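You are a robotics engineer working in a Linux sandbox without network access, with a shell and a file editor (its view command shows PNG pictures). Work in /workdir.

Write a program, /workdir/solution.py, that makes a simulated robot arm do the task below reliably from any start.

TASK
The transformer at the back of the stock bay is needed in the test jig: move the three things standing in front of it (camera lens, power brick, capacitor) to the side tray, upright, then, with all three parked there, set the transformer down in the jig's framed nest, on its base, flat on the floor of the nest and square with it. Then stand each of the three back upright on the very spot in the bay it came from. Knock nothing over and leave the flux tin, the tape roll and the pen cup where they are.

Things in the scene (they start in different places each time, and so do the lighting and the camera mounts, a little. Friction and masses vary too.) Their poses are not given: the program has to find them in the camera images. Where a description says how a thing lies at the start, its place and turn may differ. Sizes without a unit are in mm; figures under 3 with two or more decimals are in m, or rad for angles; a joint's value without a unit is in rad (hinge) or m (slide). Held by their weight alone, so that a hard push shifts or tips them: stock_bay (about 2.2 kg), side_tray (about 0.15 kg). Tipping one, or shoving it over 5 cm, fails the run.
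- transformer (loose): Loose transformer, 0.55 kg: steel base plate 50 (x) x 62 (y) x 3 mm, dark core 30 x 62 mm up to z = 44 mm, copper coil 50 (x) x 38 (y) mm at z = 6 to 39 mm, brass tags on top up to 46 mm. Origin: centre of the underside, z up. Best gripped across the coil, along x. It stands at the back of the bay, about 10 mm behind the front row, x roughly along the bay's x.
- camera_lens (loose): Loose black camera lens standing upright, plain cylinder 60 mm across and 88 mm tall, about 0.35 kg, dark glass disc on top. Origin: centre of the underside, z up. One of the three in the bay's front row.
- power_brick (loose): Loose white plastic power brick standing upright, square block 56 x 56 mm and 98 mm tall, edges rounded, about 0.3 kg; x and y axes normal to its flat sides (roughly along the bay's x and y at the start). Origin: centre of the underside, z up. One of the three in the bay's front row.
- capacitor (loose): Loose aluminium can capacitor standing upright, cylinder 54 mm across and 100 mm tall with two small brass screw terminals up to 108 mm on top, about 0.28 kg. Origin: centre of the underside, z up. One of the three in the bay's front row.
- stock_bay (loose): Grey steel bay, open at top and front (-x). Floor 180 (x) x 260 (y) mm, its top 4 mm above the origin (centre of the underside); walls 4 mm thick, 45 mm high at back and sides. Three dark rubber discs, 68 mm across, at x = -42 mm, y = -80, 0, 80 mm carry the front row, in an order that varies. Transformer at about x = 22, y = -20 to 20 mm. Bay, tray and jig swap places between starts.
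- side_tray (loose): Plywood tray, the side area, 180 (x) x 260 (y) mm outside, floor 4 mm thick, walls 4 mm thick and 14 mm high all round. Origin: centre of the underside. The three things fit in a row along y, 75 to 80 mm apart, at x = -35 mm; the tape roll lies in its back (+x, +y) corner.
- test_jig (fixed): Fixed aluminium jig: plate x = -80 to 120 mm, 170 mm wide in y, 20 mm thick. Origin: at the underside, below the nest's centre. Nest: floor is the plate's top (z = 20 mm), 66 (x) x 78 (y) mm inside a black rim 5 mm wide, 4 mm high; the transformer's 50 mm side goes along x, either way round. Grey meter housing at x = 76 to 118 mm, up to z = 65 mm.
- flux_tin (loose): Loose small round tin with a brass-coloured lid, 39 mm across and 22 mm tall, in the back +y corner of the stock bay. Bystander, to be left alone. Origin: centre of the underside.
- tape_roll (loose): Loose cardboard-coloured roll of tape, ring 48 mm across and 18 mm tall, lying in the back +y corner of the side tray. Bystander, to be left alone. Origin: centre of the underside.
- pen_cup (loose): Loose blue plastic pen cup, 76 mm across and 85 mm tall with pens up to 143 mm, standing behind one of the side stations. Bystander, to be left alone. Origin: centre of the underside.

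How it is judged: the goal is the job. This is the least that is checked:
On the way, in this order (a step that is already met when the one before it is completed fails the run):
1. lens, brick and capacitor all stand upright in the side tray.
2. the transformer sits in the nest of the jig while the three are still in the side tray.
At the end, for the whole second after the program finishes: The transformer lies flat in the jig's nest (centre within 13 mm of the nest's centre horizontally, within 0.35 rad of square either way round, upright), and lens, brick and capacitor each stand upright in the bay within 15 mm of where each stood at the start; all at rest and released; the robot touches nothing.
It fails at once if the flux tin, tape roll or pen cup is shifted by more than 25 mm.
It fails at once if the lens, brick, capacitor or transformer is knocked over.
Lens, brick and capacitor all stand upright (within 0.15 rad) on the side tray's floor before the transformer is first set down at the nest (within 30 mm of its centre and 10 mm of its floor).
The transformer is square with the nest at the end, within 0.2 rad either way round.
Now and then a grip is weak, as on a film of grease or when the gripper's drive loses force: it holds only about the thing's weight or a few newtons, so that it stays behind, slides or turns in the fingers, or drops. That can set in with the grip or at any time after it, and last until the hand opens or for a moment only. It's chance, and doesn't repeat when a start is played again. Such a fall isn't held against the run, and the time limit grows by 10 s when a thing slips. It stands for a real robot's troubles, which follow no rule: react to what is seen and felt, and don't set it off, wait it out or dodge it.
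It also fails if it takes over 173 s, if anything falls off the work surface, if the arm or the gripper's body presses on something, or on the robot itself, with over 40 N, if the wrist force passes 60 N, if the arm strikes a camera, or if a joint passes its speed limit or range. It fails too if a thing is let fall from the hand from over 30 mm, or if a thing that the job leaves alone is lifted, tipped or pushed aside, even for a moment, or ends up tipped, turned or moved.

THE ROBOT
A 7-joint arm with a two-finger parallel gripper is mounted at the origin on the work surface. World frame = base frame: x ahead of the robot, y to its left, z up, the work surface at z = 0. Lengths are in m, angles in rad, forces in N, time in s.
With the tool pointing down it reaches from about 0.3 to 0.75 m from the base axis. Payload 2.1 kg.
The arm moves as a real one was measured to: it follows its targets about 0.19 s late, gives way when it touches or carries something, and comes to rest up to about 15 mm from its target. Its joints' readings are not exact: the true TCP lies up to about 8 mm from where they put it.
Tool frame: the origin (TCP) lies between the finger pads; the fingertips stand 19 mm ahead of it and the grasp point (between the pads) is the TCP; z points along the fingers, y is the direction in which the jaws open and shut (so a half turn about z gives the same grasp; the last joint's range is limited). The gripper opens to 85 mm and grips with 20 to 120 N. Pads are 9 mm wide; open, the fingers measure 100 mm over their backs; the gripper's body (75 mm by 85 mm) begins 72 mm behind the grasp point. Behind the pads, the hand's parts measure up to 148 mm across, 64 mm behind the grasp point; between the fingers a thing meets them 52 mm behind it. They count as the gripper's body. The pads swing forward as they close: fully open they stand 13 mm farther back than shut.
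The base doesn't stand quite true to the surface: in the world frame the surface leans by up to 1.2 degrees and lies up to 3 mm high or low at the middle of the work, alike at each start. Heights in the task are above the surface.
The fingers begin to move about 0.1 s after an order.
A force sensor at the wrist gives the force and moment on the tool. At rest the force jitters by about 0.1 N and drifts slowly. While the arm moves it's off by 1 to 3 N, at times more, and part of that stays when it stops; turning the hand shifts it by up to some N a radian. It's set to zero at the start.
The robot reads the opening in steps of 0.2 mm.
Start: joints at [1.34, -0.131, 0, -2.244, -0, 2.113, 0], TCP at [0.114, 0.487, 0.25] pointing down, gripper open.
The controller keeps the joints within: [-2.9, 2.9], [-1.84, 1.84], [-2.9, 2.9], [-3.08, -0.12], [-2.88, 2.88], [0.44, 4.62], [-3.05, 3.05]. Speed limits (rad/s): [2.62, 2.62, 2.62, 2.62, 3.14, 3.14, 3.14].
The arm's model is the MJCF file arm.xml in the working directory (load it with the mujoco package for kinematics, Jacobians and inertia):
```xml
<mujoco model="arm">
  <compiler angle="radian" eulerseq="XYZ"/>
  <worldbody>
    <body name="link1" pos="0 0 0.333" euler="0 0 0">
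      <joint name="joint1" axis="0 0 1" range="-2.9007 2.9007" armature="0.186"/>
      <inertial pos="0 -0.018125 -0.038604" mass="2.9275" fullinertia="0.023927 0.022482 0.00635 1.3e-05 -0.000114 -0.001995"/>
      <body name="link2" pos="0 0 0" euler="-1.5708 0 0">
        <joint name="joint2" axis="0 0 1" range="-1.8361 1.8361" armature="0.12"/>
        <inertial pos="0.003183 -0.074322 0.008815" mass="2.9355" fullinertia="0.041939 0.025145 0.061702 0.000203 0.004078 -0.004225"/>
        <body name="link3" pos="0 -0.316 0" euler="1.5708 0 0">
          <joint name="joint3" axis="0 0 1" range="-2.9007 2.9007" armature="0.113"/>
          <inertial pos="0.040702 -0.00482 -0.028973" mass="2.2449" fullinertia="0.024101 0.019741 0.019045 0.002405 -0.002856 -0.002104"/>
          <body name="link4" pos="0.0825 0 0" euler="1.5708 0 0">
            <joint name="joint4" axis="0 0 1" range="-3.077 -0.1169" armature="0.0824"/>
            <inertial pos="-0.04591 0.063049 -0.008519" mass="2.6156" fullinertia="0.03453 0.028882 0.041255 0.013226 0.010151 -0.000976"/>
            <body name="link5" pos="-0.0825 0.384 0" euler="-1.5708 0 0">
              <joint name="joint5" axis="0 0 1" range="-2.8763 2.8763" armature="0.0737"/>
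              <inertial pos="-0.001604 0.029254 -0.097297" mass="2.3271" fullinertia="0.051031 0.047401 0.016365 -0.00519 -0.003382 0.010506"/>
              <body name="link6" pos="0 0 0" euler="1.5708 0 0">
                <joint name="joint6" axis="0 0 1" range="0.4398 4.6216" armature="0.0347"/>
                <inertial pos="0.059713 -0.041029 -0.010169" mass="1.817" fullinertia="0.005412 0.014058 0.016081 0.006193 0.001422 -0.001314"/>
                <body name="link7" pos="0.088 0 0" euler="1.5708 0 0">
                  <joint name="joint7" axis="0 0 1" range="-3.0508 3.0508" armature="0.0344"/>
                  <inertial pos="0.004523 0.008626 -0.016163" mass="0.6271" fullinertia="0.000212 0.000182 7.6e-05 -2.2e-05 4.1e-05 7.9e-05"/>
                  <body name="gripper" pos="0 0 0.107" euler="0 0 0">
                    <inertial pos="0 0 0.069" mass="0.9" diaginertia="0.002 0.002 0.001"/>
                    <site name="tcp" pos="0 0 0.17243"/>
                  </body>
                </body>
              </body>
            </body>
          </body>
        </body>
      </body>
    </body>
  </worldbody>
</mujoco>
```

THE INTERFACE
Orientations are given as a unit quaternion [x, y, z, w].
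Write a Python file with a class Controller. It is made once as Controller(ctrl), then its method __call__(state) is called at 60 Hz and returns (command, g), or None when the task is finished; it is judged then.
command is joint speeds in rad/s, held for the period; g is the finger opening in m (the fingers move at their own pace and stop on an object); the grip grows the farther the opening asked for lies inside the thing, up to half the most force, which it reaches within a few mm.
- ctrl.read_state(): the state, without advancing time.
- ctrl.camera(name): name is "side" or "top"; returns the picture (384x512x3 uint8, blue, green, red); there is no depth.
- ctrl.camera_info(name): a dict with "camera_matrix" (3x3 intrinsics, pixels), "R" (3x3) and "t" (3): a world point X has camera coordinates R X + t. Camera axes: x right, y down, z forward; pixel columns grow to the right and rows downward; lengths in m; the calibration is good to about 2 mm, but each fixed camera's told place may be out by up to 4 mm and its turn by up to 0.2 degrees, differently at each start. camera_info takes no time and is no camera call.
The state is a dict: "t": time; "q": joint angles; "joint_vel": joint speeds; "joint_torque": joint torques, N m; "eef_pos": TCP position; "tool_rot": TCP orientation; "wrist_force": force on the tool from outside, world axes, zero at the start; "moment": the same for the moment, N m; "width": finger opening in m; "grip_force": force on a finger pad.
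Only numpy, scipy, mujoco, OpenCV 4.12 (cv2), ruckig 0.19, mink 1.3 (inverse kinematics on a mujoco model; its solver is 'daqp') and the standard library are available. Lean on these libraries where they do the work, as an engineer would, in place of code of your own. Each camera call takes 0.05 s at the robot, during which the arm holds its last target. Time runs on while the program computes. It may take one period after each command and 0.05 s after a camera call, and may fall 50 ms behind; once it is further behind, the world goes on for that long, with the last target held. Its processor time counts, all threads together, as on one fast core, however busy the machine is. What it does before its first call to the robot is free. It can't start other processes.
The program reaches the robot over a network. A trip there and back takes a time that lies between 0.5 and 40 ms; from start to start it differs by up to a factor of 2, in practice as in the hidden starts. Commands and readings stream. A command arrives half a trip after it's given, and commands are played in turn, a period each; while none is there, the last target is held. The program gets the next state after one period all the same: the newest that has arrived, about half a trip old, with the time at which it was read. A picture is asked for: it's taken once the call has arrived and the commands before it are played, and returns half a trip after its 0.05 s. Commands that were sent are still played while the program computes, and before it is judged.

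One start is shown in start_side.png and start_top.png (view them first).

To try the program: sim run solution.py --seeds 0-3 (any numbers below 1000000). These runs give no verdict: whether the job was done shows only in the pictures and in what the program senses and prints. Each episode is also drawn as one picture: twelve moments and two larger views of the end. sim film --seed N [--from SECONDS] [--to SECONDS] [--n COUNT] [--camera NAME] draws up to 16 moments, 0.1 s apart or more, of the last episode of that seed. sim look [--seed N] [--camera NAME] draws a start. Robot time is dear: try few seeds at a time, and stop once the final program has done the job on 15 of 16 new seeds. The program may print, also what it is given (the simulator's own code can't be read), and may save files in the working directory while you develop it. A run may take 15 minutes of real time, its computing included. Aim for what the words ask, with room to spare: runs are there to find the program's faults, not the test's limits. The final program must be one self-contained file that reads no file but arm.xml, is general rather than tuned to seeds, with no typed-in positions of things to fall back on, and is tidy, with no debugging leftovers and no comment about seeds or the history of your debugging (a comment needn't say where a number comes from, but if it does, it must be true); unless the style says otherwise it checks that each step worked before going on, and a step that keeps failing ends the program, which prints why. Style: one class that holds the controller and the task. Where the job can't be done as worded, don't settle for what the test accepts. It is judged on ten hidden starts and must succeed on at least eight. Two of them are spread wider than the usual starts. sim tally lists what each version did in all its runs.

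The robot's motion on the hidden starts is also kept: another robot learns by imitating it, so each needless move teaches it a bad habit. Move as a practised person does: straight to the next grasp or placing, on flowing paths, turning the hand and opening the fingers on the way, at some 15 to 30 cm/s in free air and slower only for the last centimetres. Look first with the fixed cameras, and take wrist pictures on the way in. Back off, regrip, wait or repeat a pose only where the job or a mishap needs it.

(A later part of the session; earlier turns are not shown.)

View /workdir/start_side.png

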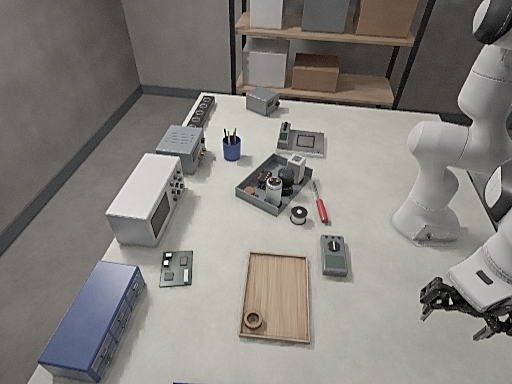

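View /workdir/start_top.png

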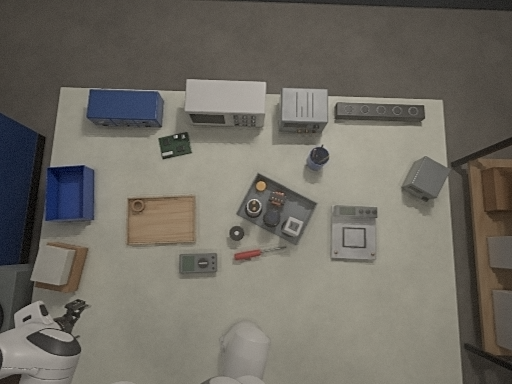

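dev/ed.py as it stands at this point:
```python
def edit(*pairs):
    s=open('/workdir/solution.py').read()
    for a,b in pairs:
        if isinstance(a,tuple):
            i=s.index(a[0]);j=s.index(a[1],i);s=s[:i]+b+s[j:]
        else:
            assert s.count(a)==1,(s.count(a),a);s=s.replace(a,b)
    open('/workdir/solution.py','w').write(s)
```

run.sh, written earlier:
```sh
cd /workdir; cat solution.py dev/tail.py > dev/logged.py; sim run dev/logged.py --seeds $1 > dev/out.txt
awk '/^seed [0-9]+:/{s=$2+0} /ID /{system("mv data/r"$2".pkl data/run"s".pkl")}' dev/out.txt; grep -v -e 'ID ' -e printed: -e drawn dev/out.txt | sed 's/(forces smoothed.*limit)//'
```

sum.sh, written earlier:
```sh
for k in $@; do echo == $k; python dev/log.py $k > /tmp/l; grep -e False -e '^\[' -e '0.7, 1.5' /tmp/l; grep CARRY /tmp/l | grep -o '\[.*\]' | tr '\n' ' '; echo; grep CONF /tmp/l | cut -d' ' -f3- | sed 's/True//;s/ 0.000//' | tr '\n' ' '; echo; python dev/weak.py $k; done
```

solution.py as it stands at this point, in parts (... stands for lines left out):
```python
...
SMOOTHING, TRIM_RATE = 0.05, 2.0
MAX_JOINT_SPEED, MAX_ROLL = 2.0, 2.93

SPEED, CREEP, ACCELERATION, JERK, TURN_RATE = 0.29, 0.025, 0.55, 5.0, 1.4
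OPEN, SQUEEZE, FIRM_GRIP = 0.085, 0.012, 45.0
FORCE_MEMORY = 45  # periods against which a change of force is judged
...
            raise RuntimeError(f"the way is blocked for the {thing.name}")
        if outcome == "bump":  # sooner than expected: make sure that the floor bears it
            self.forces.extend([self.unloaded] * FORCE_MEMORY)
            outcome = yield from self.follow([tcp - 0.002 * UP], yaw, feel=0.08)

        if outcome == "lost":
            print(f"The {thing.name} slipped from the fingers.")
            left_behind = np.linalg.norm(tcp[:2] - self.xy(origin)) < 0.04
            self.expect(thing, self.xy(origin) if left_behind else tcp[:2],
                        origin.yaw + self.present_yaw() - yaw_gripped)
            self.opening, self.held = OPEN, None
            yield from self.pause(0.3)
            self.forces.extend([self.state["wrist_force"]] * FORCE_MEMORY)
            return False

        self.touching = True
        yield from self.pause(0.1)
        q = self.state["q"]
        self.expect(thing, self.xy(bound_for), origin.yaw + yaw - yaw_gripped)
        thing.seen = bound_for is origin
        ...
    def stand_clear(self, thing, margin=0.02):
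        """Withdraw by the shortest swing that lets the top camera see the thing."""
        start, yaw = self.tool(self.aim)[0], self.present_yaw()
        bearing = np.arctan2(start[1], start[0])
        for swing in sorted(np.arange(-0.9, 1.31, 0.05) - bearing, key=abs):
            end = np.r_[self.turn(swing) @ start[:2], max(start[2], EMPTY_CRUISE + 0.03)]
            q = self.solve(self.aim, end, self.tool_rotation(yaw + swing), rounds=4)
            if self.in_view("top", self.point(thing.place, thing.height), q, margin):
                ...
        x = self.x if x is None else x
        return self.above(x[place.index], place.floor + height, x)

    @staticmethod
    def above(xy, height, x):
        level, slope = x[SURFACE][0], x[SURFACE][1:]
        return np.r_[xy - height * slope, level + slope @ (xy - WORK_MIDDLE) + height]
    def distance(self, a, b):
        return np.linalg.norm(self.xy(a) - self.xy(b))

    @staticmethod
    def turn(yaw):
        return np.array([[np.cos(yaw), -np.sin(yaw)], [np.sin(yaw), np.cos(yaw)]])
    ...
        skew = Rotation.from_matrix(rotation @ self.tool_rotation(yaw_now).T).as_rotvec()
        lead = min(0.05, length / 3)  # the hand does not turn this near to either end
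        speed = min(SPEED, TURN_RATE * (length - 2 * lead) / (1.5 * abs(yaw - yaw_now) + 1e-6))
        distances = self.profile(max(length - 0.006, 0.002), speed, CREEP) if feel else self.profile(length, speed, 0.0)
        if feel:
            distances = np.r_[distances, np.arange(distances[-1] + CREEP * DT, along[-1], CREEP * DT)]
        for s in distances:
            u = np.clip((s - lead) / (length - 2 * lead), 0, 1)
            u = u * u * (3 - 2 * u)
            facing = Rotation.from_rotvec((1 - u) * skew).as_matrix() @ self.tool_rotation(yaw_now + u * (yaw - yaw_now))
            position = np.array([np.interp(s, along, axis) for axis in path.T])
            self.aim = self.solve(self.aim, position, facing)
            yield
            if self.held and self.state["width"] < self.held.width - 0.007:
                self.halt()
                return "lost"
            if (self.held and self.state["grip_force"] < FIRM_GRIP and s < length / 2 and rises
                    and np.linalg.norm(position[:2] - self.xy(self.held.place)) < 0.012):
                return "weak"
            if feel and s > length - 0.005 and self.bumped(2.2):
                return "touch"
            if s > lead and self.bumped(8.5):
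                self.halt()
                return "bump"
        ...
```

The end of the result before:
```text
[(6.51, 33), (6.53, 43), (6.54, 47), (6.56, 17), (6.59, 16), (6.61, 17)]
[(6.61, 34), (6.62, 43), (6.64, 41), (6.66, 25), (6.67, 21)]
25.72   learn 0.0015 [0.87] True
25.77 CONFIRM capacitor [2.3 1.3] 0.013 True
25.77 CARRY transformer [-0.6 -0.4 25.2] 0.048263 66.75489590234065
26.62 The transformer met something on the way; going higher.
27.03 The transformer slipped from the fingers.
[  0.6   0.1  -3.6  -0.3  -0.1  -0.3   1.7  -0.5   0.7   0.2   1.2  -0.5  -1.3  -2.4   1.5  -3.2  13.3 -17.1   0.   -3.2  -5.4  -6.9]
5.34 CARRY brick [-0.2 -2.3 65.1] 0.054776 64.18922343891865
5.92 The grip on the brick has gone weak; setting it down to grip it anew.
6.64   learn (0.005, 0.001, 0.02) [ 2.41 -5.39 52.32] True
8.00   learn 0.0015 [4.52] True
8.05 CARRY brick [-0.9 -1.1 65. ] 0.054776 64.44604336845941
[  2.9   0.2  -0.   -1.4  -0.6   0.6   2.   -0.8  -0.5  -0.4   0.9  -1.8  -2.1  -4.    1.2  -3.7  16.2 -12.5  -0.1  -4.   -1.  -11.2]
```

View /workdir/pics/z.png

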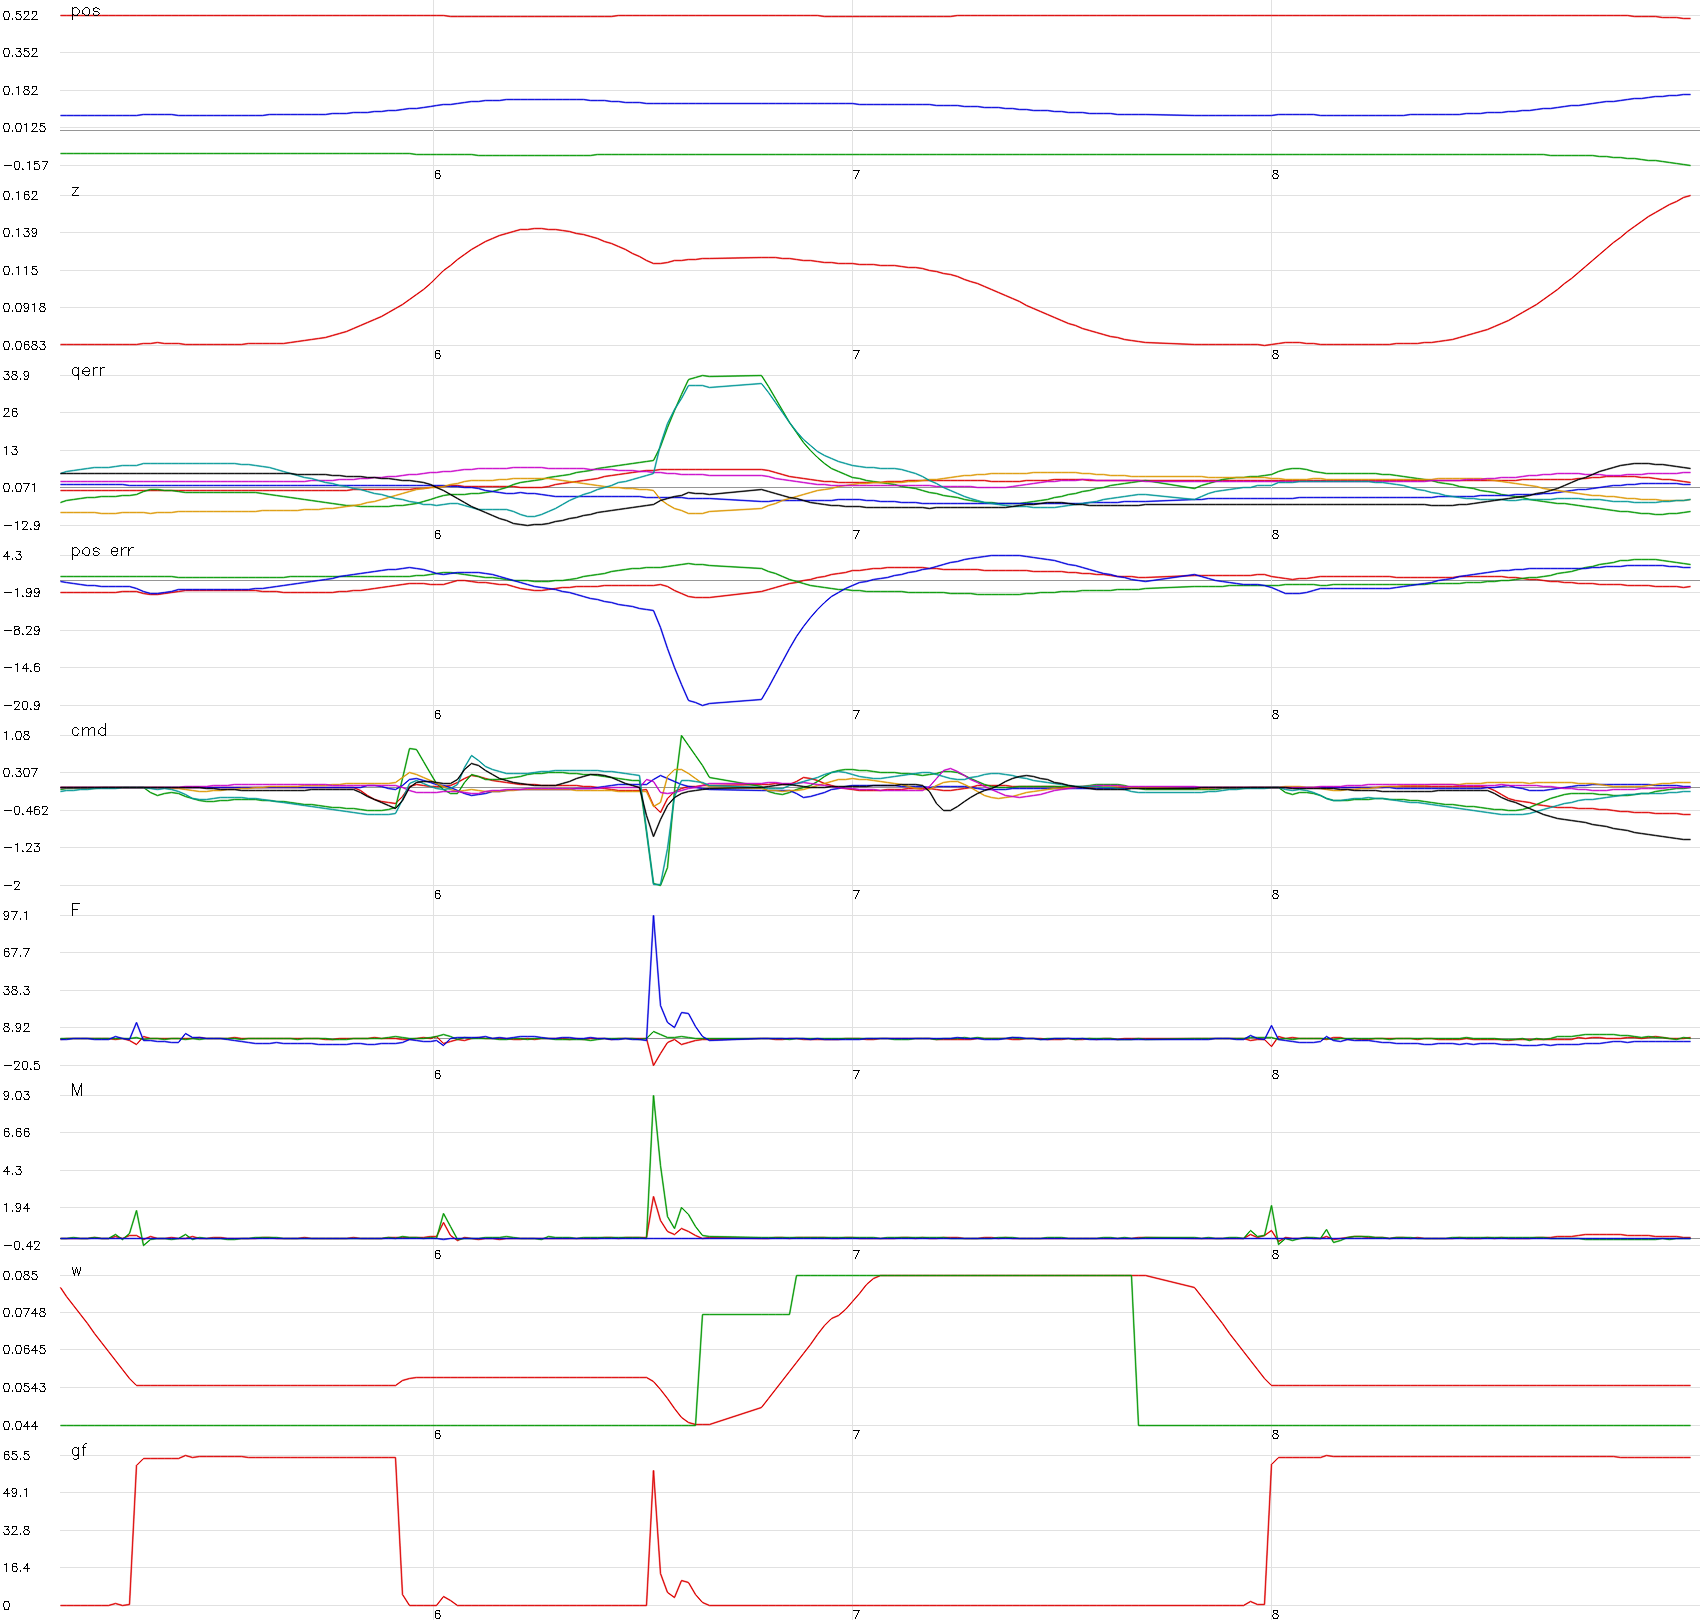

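```bash
cd /workdir/dev; python - <<'E'
from ed import edit
edit(("SPEED, CREEP, ACCELERATION, JERK, TURN_RATE = 0.29, 0.025, 0.55, 5.0, 1.4","SPEED, CREEP, TURN_RATE = 0.29, 0.025, 1.4\nACCELERATION, BRAKING, JERK = 0.55, 0.4, 5.0"),
(("        distances = self.profile","            u = np.clip((s - lead)"),"        for s in self.profile(length, speed, feel):\n"),
("""                return "weak\"""","""                self.halt()
                return "weak\""""),
("if feel and s > length - 0.005 and self.bumped(2.2):","if feel and s > length - 0.005 and self.bumped(2.2):"),
("if s > lead and self.bumped(8.5):","if (s > lead or not rises) and self.bumped(8.5):"),
(("    @staticmethod\n    def profile","    def halt"),'''    def profile(self, length, speed, feel):
        """Distance covered after each period of a jerk-limited run from rest.

        With `feel`, it ends in a creep, which begins early if the held thing has slid down.
        """
        planner, request, result = ruckig.Ruckig(1, DT), ruckig.InputParameter(1), ruckig.OutputParameter(1)
        request.current_position, request.target_velocity = [0.0], [CREEP if feel else 0.0]
        request.max_velocity, request.max_jerk = [max(speed, CREEP)], [JERK]
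        request.max_acceleration, request.min_acceleration = [ACCELERATION], [-BRAKING]
        s = 0.0
        while s < length + feel - 1e-6:
            mark = length - ((0.035 if self.slid else 0.005) if feel else 0.0)
            request.target_position = [mark]
            if feel and s > mark - 0.002:
                request.control_interface = ruckig.ControlInterface.Velocity
            planner.update(request, result)
            result.pass_to_input(request)
            s = result.new_position[0]
            yield s

    def lost_hold(self):
        return self.held is not None and self.state["width"] < self.held.width - 0.007

'''),
("""if self.held and self.state["width"] < self.held.width - 0.007:""","if self.lost_hold():"),
("""            outcome = yield from self.follow([tcp - 0.002 * UP], yaw, feel=0.08)

        if outcome == "lost":""","""            yield from self.follow([tcp - 0.002 * UP], yaw, feel=0.08)
        self.touching = True
        yield from self.pause(0.1)

        if self.lost_hold():"""),
("""            self.opening, self.held = OPEN, None
            yield from self.pause(0.3)
            self.forces.extend([self.state["wrist_force"]] * FORCE_MEMORY)
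            return False

        self.touching = True
        yield from self.pause(0.1)
""","""            self.opening = OPEN
            yield from self.release()
            return False

"""),
("""        bearing = np.arctan2(start[1], start[0])
""","""        bearing, reach = np.arctan2(start[1], start[0]), min(np.linalg.norm(start[:2]), 0.58)
"""),
("self.turn(swing) @ start[:2],","self.turn(bearing + swing) @ (reach, 0),"),
)
E
cd ..; bash dev/run.sh 34 '{1:(.45,.3),3:(1.0,.08),5:(.2,.5),6:(1.1,.05),7:(.3,.07)}'; bash dev/run.sh 101,126,133,145; bash dev/sum.sh 101 126 133 145; cat solution.py
```

```text
seed 34: ran (57.54 s, 0.57 s of it while the program computed)
  peaks : {'wrist_N': 25.58, 'joint_speed': 0.38}
    6.0 The grip on the brick has gone weak; setting it down to grip it anew.
    27.1 The grip on the transformer has gone weak; setting it down to grip it anew.
    37.1 The grip on the lens has gone weak; setting it down to grip it anew.
    56.1 Done: the transformer is in the nest and the front row is back.
1 run
seed 101: ran (60.4 s, 0.57 s of it while the program computed)
  peaks : {'wrist_N': 9.33, 'joint_speed': 0.34}
    59.0 Done: the transformer is in the nest and the front row is back.
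seed 126: ran (50.93 s, 0.57 s of it while the program computed)
  peaks : {'wrist_N': 8.42, 'joint_speed': 0.33}
    49.5 Done: the transformer is in the nest and the front row is back.
seed 133: ran (49.8 s, 0.56 s of it while the program computed)
  peaks : {'wrist_N': 9.35, 'joint_speed': 0.52}
    48.4 Done: the transformer is in the nest and the front row is back.
seed 145: ran (52.72 s, 0.52 s of it while the program computed)
  peaks : {'wrist_N': 9.29, 'joint_speed': 0.43}
    51.3 Done: the transformer is in the nest and the front row is back.
4 run
== 101
4.18   learn (0.7, 1.5) [0.17 1.05] True
[  0.3  -0.6   0.5   0.3  -0.6   0.2  -0.1   0.6  -1.3  -1.5  -0.2  -0.1  -2.1  -1.5   2.   -3.   14.3 -16.1   0.   -3.8  -9.8  -9. ]
[ 0.5 -0.9 70. ] [ 2.   0.5 62.2] [ 1.9  0.4 65.6] [ 1.6  0.4 25.7] [ 1.3  0.3 64.7] [-1.1 -0.1 62.3] [-0.8  0.4 69.4] 
capacitor [-0.3  1.5] 0.019  lens [-1.2 -0.7] 0.016  brick [-0.4  0.1] -0.003  transformer [-1.3  1.6] -0.010  brick [-1.1 -2. ] 0.019  lens [-0.3 -1. ] 0.002  capacitor [ 1.4 -1.1] -0.001  
101 cap@6 gf65 dw0.0 | len@14 gf65 dw0.0 | bri@22 gf64 dw0.0 | tra@30 gf67 dw0.0 | bri@36 gf64 dw0.0 | len@45 gf65 dw0.0 | cap@53 gf65 dw0.0 -1.9   0.22  2.07 -0.7   1.01 -0.08 -1.4   0.35 -1.11 -1.56  0.55  0.28  2.09  1.33 -0.    1.85  0.89 -0.95  1.73 -0.88 -1.84
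== 126
4.09   learn (0.7, 1.5) [0.24 0.3 ] True
[ -0.1   1.6  -1.8  -0.9  -0.5   0.9   0.1   0.7  -1.   -0.9  -0.2  -0.5  -2.4  -2.    2.5  -2.9  14.2 -15.    0.   -2.5  -2.1  -9.6]
[-0.  -0.8 69.9] [-2.2 -0.7 65.4] [-2.5 -0.4 62.6] [-2.4 -0.7 26.4] [ 2.1  0.5 62. ] [ 1.9  0.8 65.4] [ 1.4  0.7 69.8] 
capacitor [ 1.2 -1.6] 0.011  brick [ 0.2 -0.6] 0.021  lens [-1.4  0.2] 0.009  transformer [0.5 1.1] 0.022  lens [-0.5  1.3] 0.012  brick [0.6 1.2] 0.028  capacitor [0.4 1.4] 0.008  
126 cap@6 gf64 dw0.0 | bri@12 gf64 dw0.0 | len@19 gf65 dw0.0 | tra@25 gf66 dw0.0 | len@32 gf65 dw0.2 | bri@38 gf64 dw0.0 | cap@45 gf65 dw0.0  2.3   0.98 -0.64  1.15  0.19 -0.97 1.28 0.77 0.04  0.2  -1.14 -0.65 -2.04  0.59 -0.13 -2.19 -0.33 -1.46 -2.09 -0.35 -1.21
== 133
[ -1.9   0.3  -2.4   1.6  -0.9   0.8   1.5   1.7   0.3  -0.6   0.7  -1.5  -3.8  -0.5   0.5  -1.9  14.9 -17.9   0.   -1.7  -4.9  -8. ]
[-0.2 -0.7 69.9] [-1.8 -0.9 65.4] [-1.8 -0.1 62.6] [-1.8  0.5 24.3] [-2.7 -0.9 62.8] [ 0.9 -0.2 64.6] [ 1.3 -0.3 69.8] 
capacitor [ 2.6 -2. ] -0.004  brick [ 0.3 -0.6] -0.009  lens [-1.  -4.2] -0.002  transformer [-1.8 -1.8] -0.032  lens [-0.   1.6] 0.003  brick [0.9 1. ] 0.017  capacitor [1.5 0.5] 0.006  
133 cap@4 gf64 dw0.0 | bri@11 gf64 dw0.0 | len@17 gf64 dw0.0 | tra@23 gf66 dw0.0 | len@31 gf64 dw0.0 | bri@37 gf65 dw0.0 | cap@44 gf65 dw0.0  2.15 -0.94  1.17  0.55 -0.9   0.02  1.83 -0.9   0.33 2.03 2.07 1.28 -0.92 -0.24 -0.8  -1.09 -0.77 -1.09 -0.93 -0.5  -1.13
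== 145
2.88   learn (0.7, 1.5) [-0.03  0.94] True
[  0.2   0.2   1.1  -0.3   0.   -0.7  -1.4   0.9  -0.4   0.4  -0.8   1.7  -2.2   0.5   1.6  -2.8  12.9 -17.1   0.   -3.2  -5.5  -8. ]
[ 0.2 -1.  65.2] [-2.8 -1.4 62.9] [-1.8  1.3 68.9] [-1.   0.2 26. ] [-0.8 -0.2 71. ] [ 1.2 -0.8 62.4] [ 1.4 -0.4 64.8] 
brick [ 1.2 -1.2] -0.044  lens [-0.3 -0.3] 0.003  capacitor [ 1.6 -0.8] 0.002  transformer [0.6 2.1] 0.010  capacitor [-0.   2.2] 0.012  lens [0.2 2.1] 0.013  brick [1.1 1.3] 0.068  
145 bri@4 gf64 dw0.0 | len@11 gf65 dw0.0 | cap@18 gf64 dw0.0 | tra@25 gf67 dw0.0 | cap@33 gf64 dw0.0 | len@39 gf65 dw0.0 | bri@46 gf64 dw0.0  2.13 -0.34 -0.13  1.02 -0.55  0.29  0.84 -0.99 -0.8   0.51 -0.63  0.81 -1.51 -0.09 -0.96 -1.6   0.19 -0.54 -1.65 -0.71 -1.3 
"""Clear the bay's front row, seat the transformer in the jig, and put the row back.

Things are found by matching drawings of their tops against the pictures, rectified to the
height of each top. A Kalman filter holds their places together with the errors of the cameras,
of the joint readings and of the surface's lie; it learns from every look and every placing.
The task is written as generators, each yield being one control period.
"""
from collections import deque
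from types import SimpleNamespace

import cv2
import mink
import mujoco
import numpy as np
import ruckig
from scipy.spatial.distance import cdist
from scipy.spatial.transform import Rotation

DT = 1 / 60
UP = np.array([0.0, 0.0, 1.0])
TRIES = 5

# width: between the pads; gape: opening of the hand around it; radius: of the footprint; grip: height
# of the TCP above the underside; symmetry: the turn after which the grasp repeats, 0 if round.
THINGS = {
    "lens": dict(width=0.060, gape=0.085, radius=0.030, height=0.088, grip=0.061, mass=0.35, symmetry=0),
    "brick": dict(width=0.056, gape=0.085, radius=0.036, height=0.098, grip=0.063, mass=0.30, symmetry=np.pi / 2),
    "capacitor": dict(width=0.054, gape=0.085, radius=0.027, height=0.108, grip=0.068, mass=0.28, symmetry=0),
    "transformer": dict(width=0.050, gape=0.074, radius=0.040, height=0.046, grip=0.024, mass=0.55, symmetry=np.pi),
}
BAY_FLOOR, TRAY_FLOOR, NEST_FLOOR = 0.004, 0.004, 0.020
BAY_ROW = np.array([(-0.042, -0.080), (-0.042, 0.0), (-0.042, 0.080)])
TRAY_ROW = np.array([(-0.035, -0.078), (-0.035, 0.0), (-0.035, 0.078)])
CLUTTER = 0.060  # height allowed for the small things lying between the stations
HEADROOM = 0.030  # under a carried thing, which may have slid down in the fingers

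# Drawings, in mm. A shape is (length x, length y, corner radius[, centre x, centre y]).
# A mark is (shape, heights at which it is drawn, colour); a colour is (brightness, redness,
# blueness) as logarithms relative to the unmarked ground. Only the window, less its hole, is
# compared, with the colours weighted by gain; a match that scores under `least` is no match.
# With `halves`, the worse half of the window gives the score.
COIL = [(11, 35, 4, x, 0) for x in (-20, 20)]
DRAWINGS = {
    "bay": dict(z=25, window=(220, 300, 0), hole=(150, 230, 0), gain=(1, 0, 2), least=0.3,
                marks=[((182, 264, 0), (0, 45), (-0.55, 0, 0))]),
    "tray": dict(z=12, window=(220, 300, 0), gain=(0, 0, 1), least=0.5,
                 marks=[((180, 260, 0), (0, 14), (0, 0, -0.35))]),
    "nest": dict(z=3, window=(106, 118, 0), gain=(1, 0, 0), least=0.55,
                 marks=[((76, 88, 0), (3,), (-0.9, 0, 0)), ((66, 78, 0), (3,), (0, 0, 0))]),
    "lens": dict(z=88, window=(58, 58, 29), gain=(0.5, 1, 3), least=0.45,
                 marks=[((42, 42, 21), (88,), (0.25, -0.03, 0.18))]),
    "brick": dict(z=98, window=(52, 52, 6), gain=(1, 3, 3), least=0.65,
                  marks=[((28, 28, 0), (98,), (-0.65, 0, 0))]),
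    "capacitor": dict(z=100, window=(52, 52, 26), gain=(1, 3, 3), least=0.55,
                      marks=[((41, 41, 20.5), (100,), (-1.2, 0.05, -0.1)),
                             ((30, 30, 15), (105,), (-0.8, 0.12, -0.25)),
                             ((10, 10, 5), (105,), (-1.1, 0.12, -0.25))]),
    "transformer": dict(z=46, window=(58, 68, 8), gain=(0.7, 2, 1), least=0.35, halves=True,
                        marks=[((30, 62, 0), (3, 44), (-0.25, 0, 0))]
                        + [(side, (20, 39), (-0.1, 0.3, -0.3)) for side in COIL]
                        + [(side, (39,), (0.25, 0.4, -0.4)) for side in COIL]
                        + [((30, 62, 0), (44,), (-0.25, 0, 0))]
                        + [((6, 6, 3, 6, y), (46,), (0.8, 0.2, -0.6)) for y in (-18, -6, 6, 18)]),
    "wrist cap": dict(z=0, window=(74, 74, 37), gain=(1, 0, 0), least=0.6,
                      marks=[((64, 64, 32), (0,), (-0.8, 0, 0))]),
}
BLUR, EDGE = 0.48, 5  # smoothing of the pictures' jagged edges in pixels; width of a drawn edge in mm
FAINTEST = 0.6  # a picture may have this share of a drawing's contrast at no cost in score
SIDE_DOUBT = 0.12  # extra score asked of the slanting view when it is the only one
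CAP_BEHIND_TCP = 0.348  # the dark cap on top of the wrist lies on the tool's axis
# Links of one open finger in the tool's frame, in mm: (y, z) of both ends, half thickness, half width.
FINGER_LINKS = [((30, -100), (62, -104), 6, 12), ((65, -104), (69, -57), 6, 12), ((13, -94), (50, -50), 6, 18),
                ((68, -57), (50, -50), 6, 11), ((52, -50), (52, -29), 4, 9), ((-28, -91), (28, -91), 8, 20)]

# The filter's state: each camera's shift and turn, the joints' offsets, the surface's height and
# slopes, and after these two entries for every place at which something has stood.
CAMERA_ERROR = {"top": slice(0, 6), "side": slice(6, 12)}
JOINT_ERROR, SURFACE = slice(12, 19), slice(19, 22)
# It starts from the offsets and slopes that it found on average on this robot.
USUAL_ERRORS = np.array([0] * 12 + [-2, -1, 2, -3, 12.5, -16, 0] + [-2.5, -4.5, -8.5]) / 1000
ERROR_SPREAD = np.array(([2.5] * 3 + [2] * 3) * 2 + [4, 4, 4, 4, 6, 9, 4] + [2, 10, 10]) / 1000
WORK_MIDDLE, WORK_SPAN = np.array([0.53, 0.0]), (0.23, 0.58)

# The arm's response, from a fit to recorded moves: springs and dampers in the joints and at the
# flange, dry friction, a steady load, and the delay of a command in periods.
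JOINT_SPRING, FLANGE_SPRING = np.array([37.3, 29.3, 35, 22.2, 27, 23, 8.9]), np.repeat([398, 12.9], 3)
JOINT_DAMPER, FLANGE_DAMPER = np.array([4.9, 7.1, 3.7, 5.5, 2.9, 2.3, 1.14]), np.repeat([36.7, 1.65], 3)
FRICTION = np.array([0.57, 1.04, 0.52, 0.71, 0.65, 0.54, 0.33])
STEADY_LOAD = np.array([0.13, -0.9, 0, 0.48, 0, -0.1, 0])
DELAY = 5
SMOOTHING, TRIM_RATE = 0.05, 2.0
MAX_JOINT_SPEED, MAX_ROLL = 2.0, 2.93

SPEED, CREEP, TURN_RATE = 0.29, 0.025, 1.4
ACCELERATION, BRAKING, JERK = 0.55, 0.4, 5.0
OPEN, SQUEEZE, FIRM_GRIP = 0.085, 0.012, 45.0
FORCE_MEMORY = 45  # periods against which a change of force is judged
EMPTY_CRUISE = 0.160  # height of the TCP at which the open hand clears the tallest thing


class Controller:
    def __init__(self, ctrl):
        cv2.setNumThreads(0)
        self.ctrl = ctrl
        self.model = mujoco.MjModel.from_xml_path("arm.xml")
        self.data = mujoco.MjData(self.model)
        self.tool_task = mink.FrameTask("tcp", "site", position_cost=1.0, orientation_cost=0.5)
        self.elbow_task = mink.PostureTask(self.model, cost=np.array([0, 0, 0.01, 0, 0, 0, 0]))
        self.elbow_task.set_target(np.zeros(7))
        self.limits = [mink.ConfigurationLimit(self.model, min_distance_from_limits=0.05)]

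        self.x, self.cov = USUAL_ERRORS.copy(), np.diag(ERROR_SPREAD**2)
        self.cameras = {name: ctrl.camera_info(name) for name in CAMERA_ERROR}
        self.pictures, self.pictured = {}, None
        self.things = [SimpleNamespace(name=name, seen=False, **size) for name, size in THINGS.items()]
        self.bay = self.tray = self.nest = None

        self.state = ctrl.read_state()
        q = np.array(self.state["q"])
        self.aim, self.smoothed, self.target = q.copy(), np.tile(q, (3, 1)), q.copy()
        self.wanted_before = deque([q], maxlen=DELAY + 1)
        self.push, self.trim = np.zeros(7), np.zeros(7)
        self.unloaded = np.zeros(3)
        self.forces = deque([self.unloaded] * FORCE_MEMORY, maxlen=FORCE_MEMORY)
        self.opening, self.held, self.touching, self.slid = OPEN, None, False, False
        self.steps = self.task()

    def __call__(self, state):
        self.state = state
        self.forces.append(np.array(state["wrist_force"]))
        self.slid = self.slid or state["grip_force"] < FIRM_GRIP
        try:
            next(self.steps)
        except StopIteration:
            return None
        except RuntimeError as reason:
            print(f"Giving up: {reason}")
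            return None
        return self.servo(), self.opening

    # ------------------------------------------------------------------ the task

    def task(self):
        self.survey()
        *row, transformer = self.things
        homes = {thing.name: thing.place for thing in row}
        # The nearest thing goes to the farthest free place, so that none is carried over another.
        row.sort(key=lambda thing: self.distance(thing.place, self.tray))
        slots = [self.new_place(xy, self.tray.yaw, TRAY_FLOOR) for xy in self.to_world(self.tray, TRAY_ROW)]
        slots.sort(key=lambda slot: -self.distance(slot, self.bay))
        jobs = [*zip(row, slots), (transformer, self.nest), *((t, homes[t.name]) for t in reversed(row))]

        yield from self.first_approach(*jobs[0])

        # Each placing is checked in the pictures taken while the fingers close on the next thing.
        tries, step = [0] * len(jobs), 0
        while True:
            if step < len(jobs):
                thing, goal = jobs[step]
                tries[step] += 1
                if tries[step] > TRIES:
                    yield from self.stand_clear(thing)
                    raise RuntimeError(f"the {thing.name} is not in its place after {TRIES} tries")
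                yield from self.grasp(thing, goal)
            if step and not (yield from self.confirm(*jobs[step - 1])):
                step -= 1
            elif step == len(jobs):
                print("Done: the transformer is in the nest and the front row is back.")
                return
            elif self.held and (yield from self.carry(thing, goal)):
                step += 1

    def survey(self):
        """Find the three stations and the four things."""
        self.take_pictures()
        stations = []
        for name, floor, cell in (("bay", 0, 8), ("tray", 0, 8), ("nest", NEST_FLOOR, 4)):
            found = self.search(name, WORK_MIDDLE, WORK_SPAN, np.arange(-1.0, 1.01, 0.1), cell, floor)
            if found.merit < 0:
                raise RuntimeError(f"cannot find the {name}")
            stations.append(self.new_place(found.xy, found.yaw, floor))
        self.bay, self.tray, self.nest = stations
        self.measure("nest", self.nest, turns=False)

        span = np.abs(self.turn(self.bay.yaw)) @ (0.085, 0.145)
        *row, transformer = self.things
        found = self.search(transformer.name, self.xy(self.bay), 0.1, self.all_yaws(transformer), 2, BAY_FLOOR)
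        transformer.place = self.new_place(found.xy, found.yaw, BAY_FLOOR)  # measured once the row is gone
        for thing in row:
            # Glare or a look-alike can mislead one camera: take the find that both see best.
            finds = [self.search(thing.name, self.xy(self.bay), span, self.all_yaws(thing), 2, BAY_FLOOR, camera)
                     for camera in self.cameras]
            found = max(finds, key=lambda f: sum(
                self.search(thing.name, f.xy, 0.018, [f.yaw], 2, BAY_FLOOR, camera).merit for camera in self.cameras))
< truncated lines 238-609 >
...asure(self, name, place, turns, cameras=("top", "side")):
        """Refine a place from the latest pictures. True if the named thing is seen there."""
        height, seen = DRAWINGS[name]["z"] / 1000, False
        for camera in cameras:
            sweep = np.linspace(-0.3, 0.3, 5) if turns and not seen else np.zeros(1)
            span = 0.022
            if name == "transformer" and camera == "top":
                span, sweep = 0.05, np.r_[sweep, sweep + np.pi]
            found = self.search(name, self.xy(place), span, place.yaw + sweep, 2, place.floor, camera)
            sigma = 0.25 if camera == "top" or name == "nest" else (0.35, 0.6)
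            doubt = 0.0 if camera == "top" or seen else SIDE_DOUBT
            if found.merit > doubt and self.learn(
                    lambda x: self.pixel(camera, self.point(place, height, x), x) - found.pixel, sigma):
                place.yaw, seen = found.yaw, True
        return seen

    @staticmethod
    def all_yaws(thing):
        """Turns to try in a search; the transformer's tags make its two ends differ."""
        return np.arange(0, 2 * np.pi if thing.name == "transformer" else thing.symmetry + 0.01, 0.15)

    def search(self, name, xy, span, yaws, cell, floor, camera="top"):
        """Find a drawing within `span` of xy, first coarsely and then finely."""
        centre = self.above(xy, floor + DRAWINGS[name]["z"] / 1000, self.x)
        rough = self.match(camera, name, centre, span, yaws, cell)
        yaws = rough.yaw + np.linspace(-0.12, 0.12, 5) if len(yaws) > 1 else yaws
        return self.match(camera, name, np.r_[rough.xy, centre[2]], 0.002 * cell, yaws, cell // 2)

    def match(self, camera, name, centre, span, yaws, cell):
        """Best fit of a drawing in the level plane through `centre`, on a grid of `cell` mm."""
        drawing = DRAWINGS[name]
        matrix, eye = self.camera(camera, self.x)
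        length, breadth, radius = drawing["window"]
        half = int(np.hypot(length / 2 - radius, breadth / 2 - radius) + radius) // cell + 2
        size = cell / 1000
        reach = np.ceil(np.broadcast_to(span, 2) / size).astype(int)
        corner = centre[:2] - (reach + half) * size
        plane = np.array([[size, 0, corner[0]], [0, size, corner[1]], [0, 0, centre[2]], [0, 0, 1]])
        patch = cv2.warpPerspective(self.pictures[camera], matrix @ plane, tuple(2 * (reach + half) + 1),
                                    flags=cv2.INTER_CUBIC | cv2.WARP_INVERSE_MAP, borderMode=cv2.BORDER_REPLICATE)
        layers = [gain * (layer - layer.mean()) for gain, layer in zip(drawing["gain"], cv2.split(patch)) if gain]
        parallax = (centre[:2] - eye[:2]) / (eye[2] - centre[2])

        def correlate(image, kernel):
            return cv2.matchTemplate(image, kernel, cv2.TM_CCORR)

        def likeness(colours, weight):
            colours = [colour - (colour * weight).sum() for colour in colours]
            common = sum(correlate(layer, colour * weight) for layer, colour in zip(layers, colours))
            variance = correlate(sum(layer**2 for layer in layers), weight)
            variance -= sum(correlate(layer, weight) ** 2 for layer in layers)
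            drawn = sum((colour**2 * weight).sum() for colour in colours)
            contrast = np.sqrt(np.clip(variance / drawn, FAINTEST**2, 1))
            return 2 * contrast * common / (variance + contrast**2 * drawn)

        turned = (self.draw(drawing, yaw, parallax, half, cell) for yaw in yaws)
        scores = np.array([np.min([likeness(colours, weight) for weight in weights], axis=0)
                           for colours, weights in turned])
        k, j, i = np.unravel_index(scores.argmax(), scores.shape)
        xy = centre[:2] + (np.array([self.peak(scores[k, j]), self.peak(scores[k, :, i])]) - reach) * size
        yaw = yaws[k] + (self.peak(scores.max(axis=(1, 2))) - k) * np.ptp(yaws[:2])
        return SimpleNamespace(xy=xy, yaw=yaw, pixel=self.pixel(camera, np.r_[xy, centre[2]], self.x),
                               merit=scores.max() - drawing["least"])

    def draw(self, drawing, yaw, parallax, half, cell):
        """A drawing as a camera would see it: its colour layers, and a weight for each part that must match."""
        steps = np.arange(-half, half + 1) * cell
        grid_x, grid_y = np.float32(np.tensordot(self.turn(-yaw), np.meshgrid(steps, steps), 1))
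        lean_x, lean_y = (self.turn(-yaw) @ parallax).tolist()

        def cover(length, breadth, radius, x=0, y=0, lift=0):
            u = np.abs(grid_x - (x + lift * lean_x)) + (radius - length / 2)
            v = np.abs(grid_y - (y + lift * lean_y)) + (radius - breadth / 2)
            outside = cv2.magnitude(np.maximum(u, 0), np.maximum(v, 0)) + np.minimum(np.maximum(u, v), 0)
            return np.clip(0.5 - (outside - radius) / max(cell, EDGE), 0, 1)

        weight = cover(*drawing["window"]) - (cover(*drawing["hole"]) if "hole" in drawing else 0)
        parts = [weight * (side * grid_x < 9) for side in (-1, 1)] if drawing.get("halves") else [weight]
        layers = np.zeros((3, *weight.shape), np.float32)
        for shape, heights, colour in drawing["marks"]:
            share = np.max([cover(*shape, lift=z - drawing["z"]) for z in heights], axis=0)
            layers += share * (np.float32(colour)[:, None, None] - layers)
        layers[1:] = [cv2.GaussianBlur(layer, (0, 0), 4 / cell) for layer in layers[1:]]  # hue is less sharp
        colours = [gain * layer for gain, layer in zip(drawing["gain"], layers) if gain]
        return colours, [part / part.sum() for part in parts]

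    @staticmethod
    def peak(values):
        """Index of the greatest value, interpolated by a parabola."""
        i = int(np.argmax(values))
        if not 0 < i < len(values) - 1:
            return i
        before, at, after = values[i - 1:i + 2]
        return i + 0.5 * (before - after) / min(before - 2 * at + after, -1e-9)

    # ------------------------------------------------------------------ moving

    def tool(self, q, x=None):
        """True position and rotation of the tool for the joint readings q."""
        self.data.qpos[:] = q + (self.x if x is None else x)[JOINT_ERROR]
        mujoco.mj_kinematics(self.model, self.data)
        return self.data.site_xpos[0].copy(), self.data.site_xmat[0].reshape(3, 3).copy()

    def in_hand(self, x, q, place):
        """A place in the tool's frame."""
        tcp, rotation = self.tool(q, x)
        return (self.point(place, x=x) - tcp) @ rotation

    def tool_rotation(self, yaw):
        """The tool pointing squarely at the surface, its jaws opening along `yaw`."""
        _, slope_x, slope_y = self.x[SURFACE]
        lean = Rotation.from_rotvec([slope_y, -slope_x, 0])
        return (lean * Rotation.from_euler("xz", [np.pi, yaw + np.pi / 2])).as_matrix()

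    def present_yaw(self):
        """Direction of the jaws, not wrapped, so that a difference of yaws is the turn to make."""
        return self.aim[0] + self.aim[2] - self.aim[6] - np.pi / 2

    def solve(self, q, position, rotation, rounds=2):
        """Joint readings, near q, at which the tool truly has the given pose."""
        offsets = self.x[JOINT_ERROR]
        arm = mink.Configuration(self.model, q + offsets)
        self.tool_task.set_target(mink.SE3.from_rotation_and_translation(mink.SO3.from_matrix(rotation), position))
        for _ in range(rounds):
            step = mink.solve_ik(arm, [self.tool_task, self.elbow_task], 1.0, "daqp", 1e-4, limits=self.limits)
            arm.integrate_inplace(step, 1.0)
        return arm.q - offsets

    @staticmethod
    def arch(start, end, cruise, straight):
        """Path up, across at the cruising height and down, with rounded corners."""
        tops = [np.r_[p[:2], max(p[2], cruise)] for p in (start, end)]
        across = tops[1] - tops[0]
        across *= min(0.5, 0.12 / (np.linalg.norm(across) + 1e-9))
        t = np.linspace(0, 1, 30)[:, None]
        rise, fall = (top - UP * np.clip(top[2] - p[2] - straight, 0, 0.06) * (1 - t) ** 2 + side * across * t**2
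                      for p, top, side in zip((start, end), tops, (1, -1)))
        return np.vstack([rise, np.linspace(rise[-1], fall[-1], 40), fall[::-1], end])

    def clears(self, path):
        """Whether the held thing passes everything known on this path."""
        posts = self.obstacles(self.held)
        gaps = cdist(path[:, :2], posts[:, :2]) - posts[:, 2] - self.held.radius
        near = gaps < np.minimum(0.02, np.minimum(gaps[0], gaps[-1]) - 0.008)
        ground = np.array([self.above(xy, 0, self.x)[2] for xy in path[:, :2]])
        low = (path[:, 2] - ground - self.held.grip)[:, None] < posts[:, 3] + HEADROOM
        return not np.any(near & low)

    def travel(self, end, yaw, straight=0.04, feel=0.0, extra_room=0.0, lift=True):
        """Move to `end` over whatever stands between, or without a lift if it is just below."""
        start = self.tool(self.aim)[0]
        if not lift:
            t = np.linspace(0, 1, 30)[1:, None]
            return (yield from self.follow(end + (start - end) * (1 - t) ** np.array([5, 5, 1]), yaw, feel))
        lowest = EMPTY_CRUISE
        if self.held:
            hop = max(start[2], end[2]) + 0.01 + np.linalg.norm((start - end)[:2])
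            lowest = min(self.held.grip + CLUTTER + HEADROOM, hop)
        for cruise in lowest + extra_room + np.arange(0, 0.11, 0.01):
            path = self.arch(start, end, cruise, straight)
            if not self.held or self.clears(path):
                break
        return (yield from self.follow(path, yaw, feel))

    def follow(self, points, yaw, feel=0.0):
        """Run through the points, turning to `yaw`, and creep on down by up to `feel` past the last.

        Returns what cut the move short, if anything: the held thing "lost", its grip "weak" while
        it is being lifted, a "touch" while creeping or a "bump" before that.
        """
        start, rotation = self.tool(self.aim)
        path = np.vstack([start, points, points[-1] - feel * UP])
        along = np.r_[0, np.cumsum(np.linalg.norm(np.diff(path, axis=0), axis=1) + 1e-9)]
        length, rises = along[-2], path[:, 2].max() > start[2] + 0.01
        yaw_now = self.present_yaw()
        skew = Rotation.from_matrix(rotation @ self.tool_rotation(yaw_now).T).as_rotvec()
        lead = min(0.05, length / 3)  # the hand does not turn this near to either end
        speed = min(SPEED, TURN_RATE * (length - 2 * lead) / (1.5 * abs(yaw - yaw_now) + 1e-6))
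        for s in self.profile(length, speed, feel):
            u = np.clip((s - lead) / (length - 2 * lead), 0, 1)
            u = u * u * (3 - 2 * u)
            facing = Rotation.from_rotvec((1 - u) * skew).as_matrix() @ self.tool_rotation(yaw_now + u * (yaw - yaw_now))
            position = np.array([np.interp(s, along, axis) for axis in path.T])
            self.aim = self.solve(self.aim, position, facing)
            yield
            if self.lost_hold():
                self.halt()
                return "lost"
            if (self.held and self.state["grip_force"] < FIRM_GRIP and s < length / 2 and rises
                    and np.linalg.norm(position[:2] - self.xy(self.held.place)) < 0.012):
                self.halt()
                return "weak"
            if feel and s > length - 0.005 and self.bumped(2.2):
                return "touch"
            if (s > lead or not rises) and self.bumped(8.5):
                self.halt()
                return "bump"
        return None

    def profile(self, length, speed, feel):
        """Distance covered after each period of a jerk-limited run from rest.

        With `feel`, it ends in a creep, which begins early if the held thing has slid down.
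        """
        planner, request, result = ruckig.Ruckig(1, DT), ruckig.InputParameter(1), ruckig.OutputParameter(1)
        request.current_position, request.target_velocity = [0.0], [CREEP if feel else 0.0]
        request.max_velocity, request.max_jerk = [max(speed, CREEP)], [JERK]
        request.max_acceleration, request.min_acceleration = [ACCELERATION], [-BRAKING]
        s = 0.0
        while s < length + feel - 1e-6:
            mark = length - ((0.035 if self.slid else 0.005) if feel else 0.0)
            request.target_position = [mark]
            if feel and s > mark - 0.002:
                request.control_interface = ruckig.ControlInterface.Velocity
            planner.update(request, result)
            result.pass_to_input(request)
            s = result.new_position[0]
            yield s

    def lost_hold(self):
        return self.held is not None and self.state["width"] < self.held.width - 0.007

    def halt(self):
        self.aim = np.array(self.state["q"])
        self.smoothed = np.tile(self.smoothed[-1], (3, 1))

    def bumped(self, threshold):
        """Whether the force on the tool has just risen, upwards by `threshold` or strongly sideways."""
        forces = np.array(self.forces)
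        change = forces[-3:].mean(axis=0) - np.median(forces[:-10], axis=0)
        return change[2] > threshold or np.linalg.norm(change[:2]) > 12

    @staticmethod
    def pause(seconds):
        for _ in range(round(seconds / DT)):
            yield

    def settle(self):
        """Let the lagging arm arrive."""
        for _ in range(40):
            if np.all(np.abs(self.tool(self.aim)[0] - self.tool(self.state["q"])[0]) < (0.0025, 0.0025, 0.0035)):
                return
            yield

    def servo(self):
        """Joint speeds that make the soft arm follow a smoothed `aim` closely."""
        rates = (np.vstack([self.aim, self.smoothed[:-1]]) - self.smoothed) / SMOOTHING
        wanted, speed, acceleration = self.smoothed[2], rates[2], (rates[1] - rates[2]) / SMOOTHING
        self.smoothed = self.smoothed + rates * DT
        self.wanted_before.append(wanted)

        self.tool(wanted)
        mujoco.mj_forward(self.model, self.data)
        jacobian, inertial = np.zeros((6, 7)), np.zeros(7)
        mujoco.mj_jacBody(self.model, self.data, jacobian[:3], jacobian[3:], self.model.nbody - 1)
        mujoco.mj_mulM(self.model, self.data, inertial, acceleration)
        spring = np.diag(JOINT_SPRING) + jacobian.T * FLANGE_SPRING @ jacobian
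        damper = np.diag(JOINT_DAMPER) + jacobian.T * FLANGE_DAMPER @ jacobian
        weight = 9.81 * self.held.mass if self.held else 0.0
        push = FRICTION * np.tanh(rates[1] / 0.015) + STEADY_LOAD + jacobian[2] * weight
        self.push += (push - self.push) * DT / SMOOTHING

        if not self.touching:
            self.trim = np.clip(self.trim + TRIM_RATE * DT * (self.wanted_before[0] - self.state["q"]), -0.05, 0.05)
        target = wanted + self.trim + np.linalg.solve(spring, inertial + damper @ speed + self.push)
        command = np.clip((target - self.target) / DT, -MAX_JOINT_SPEED, MAX_JOINT_SPEED)
        self.target += command * DT
        return command
```

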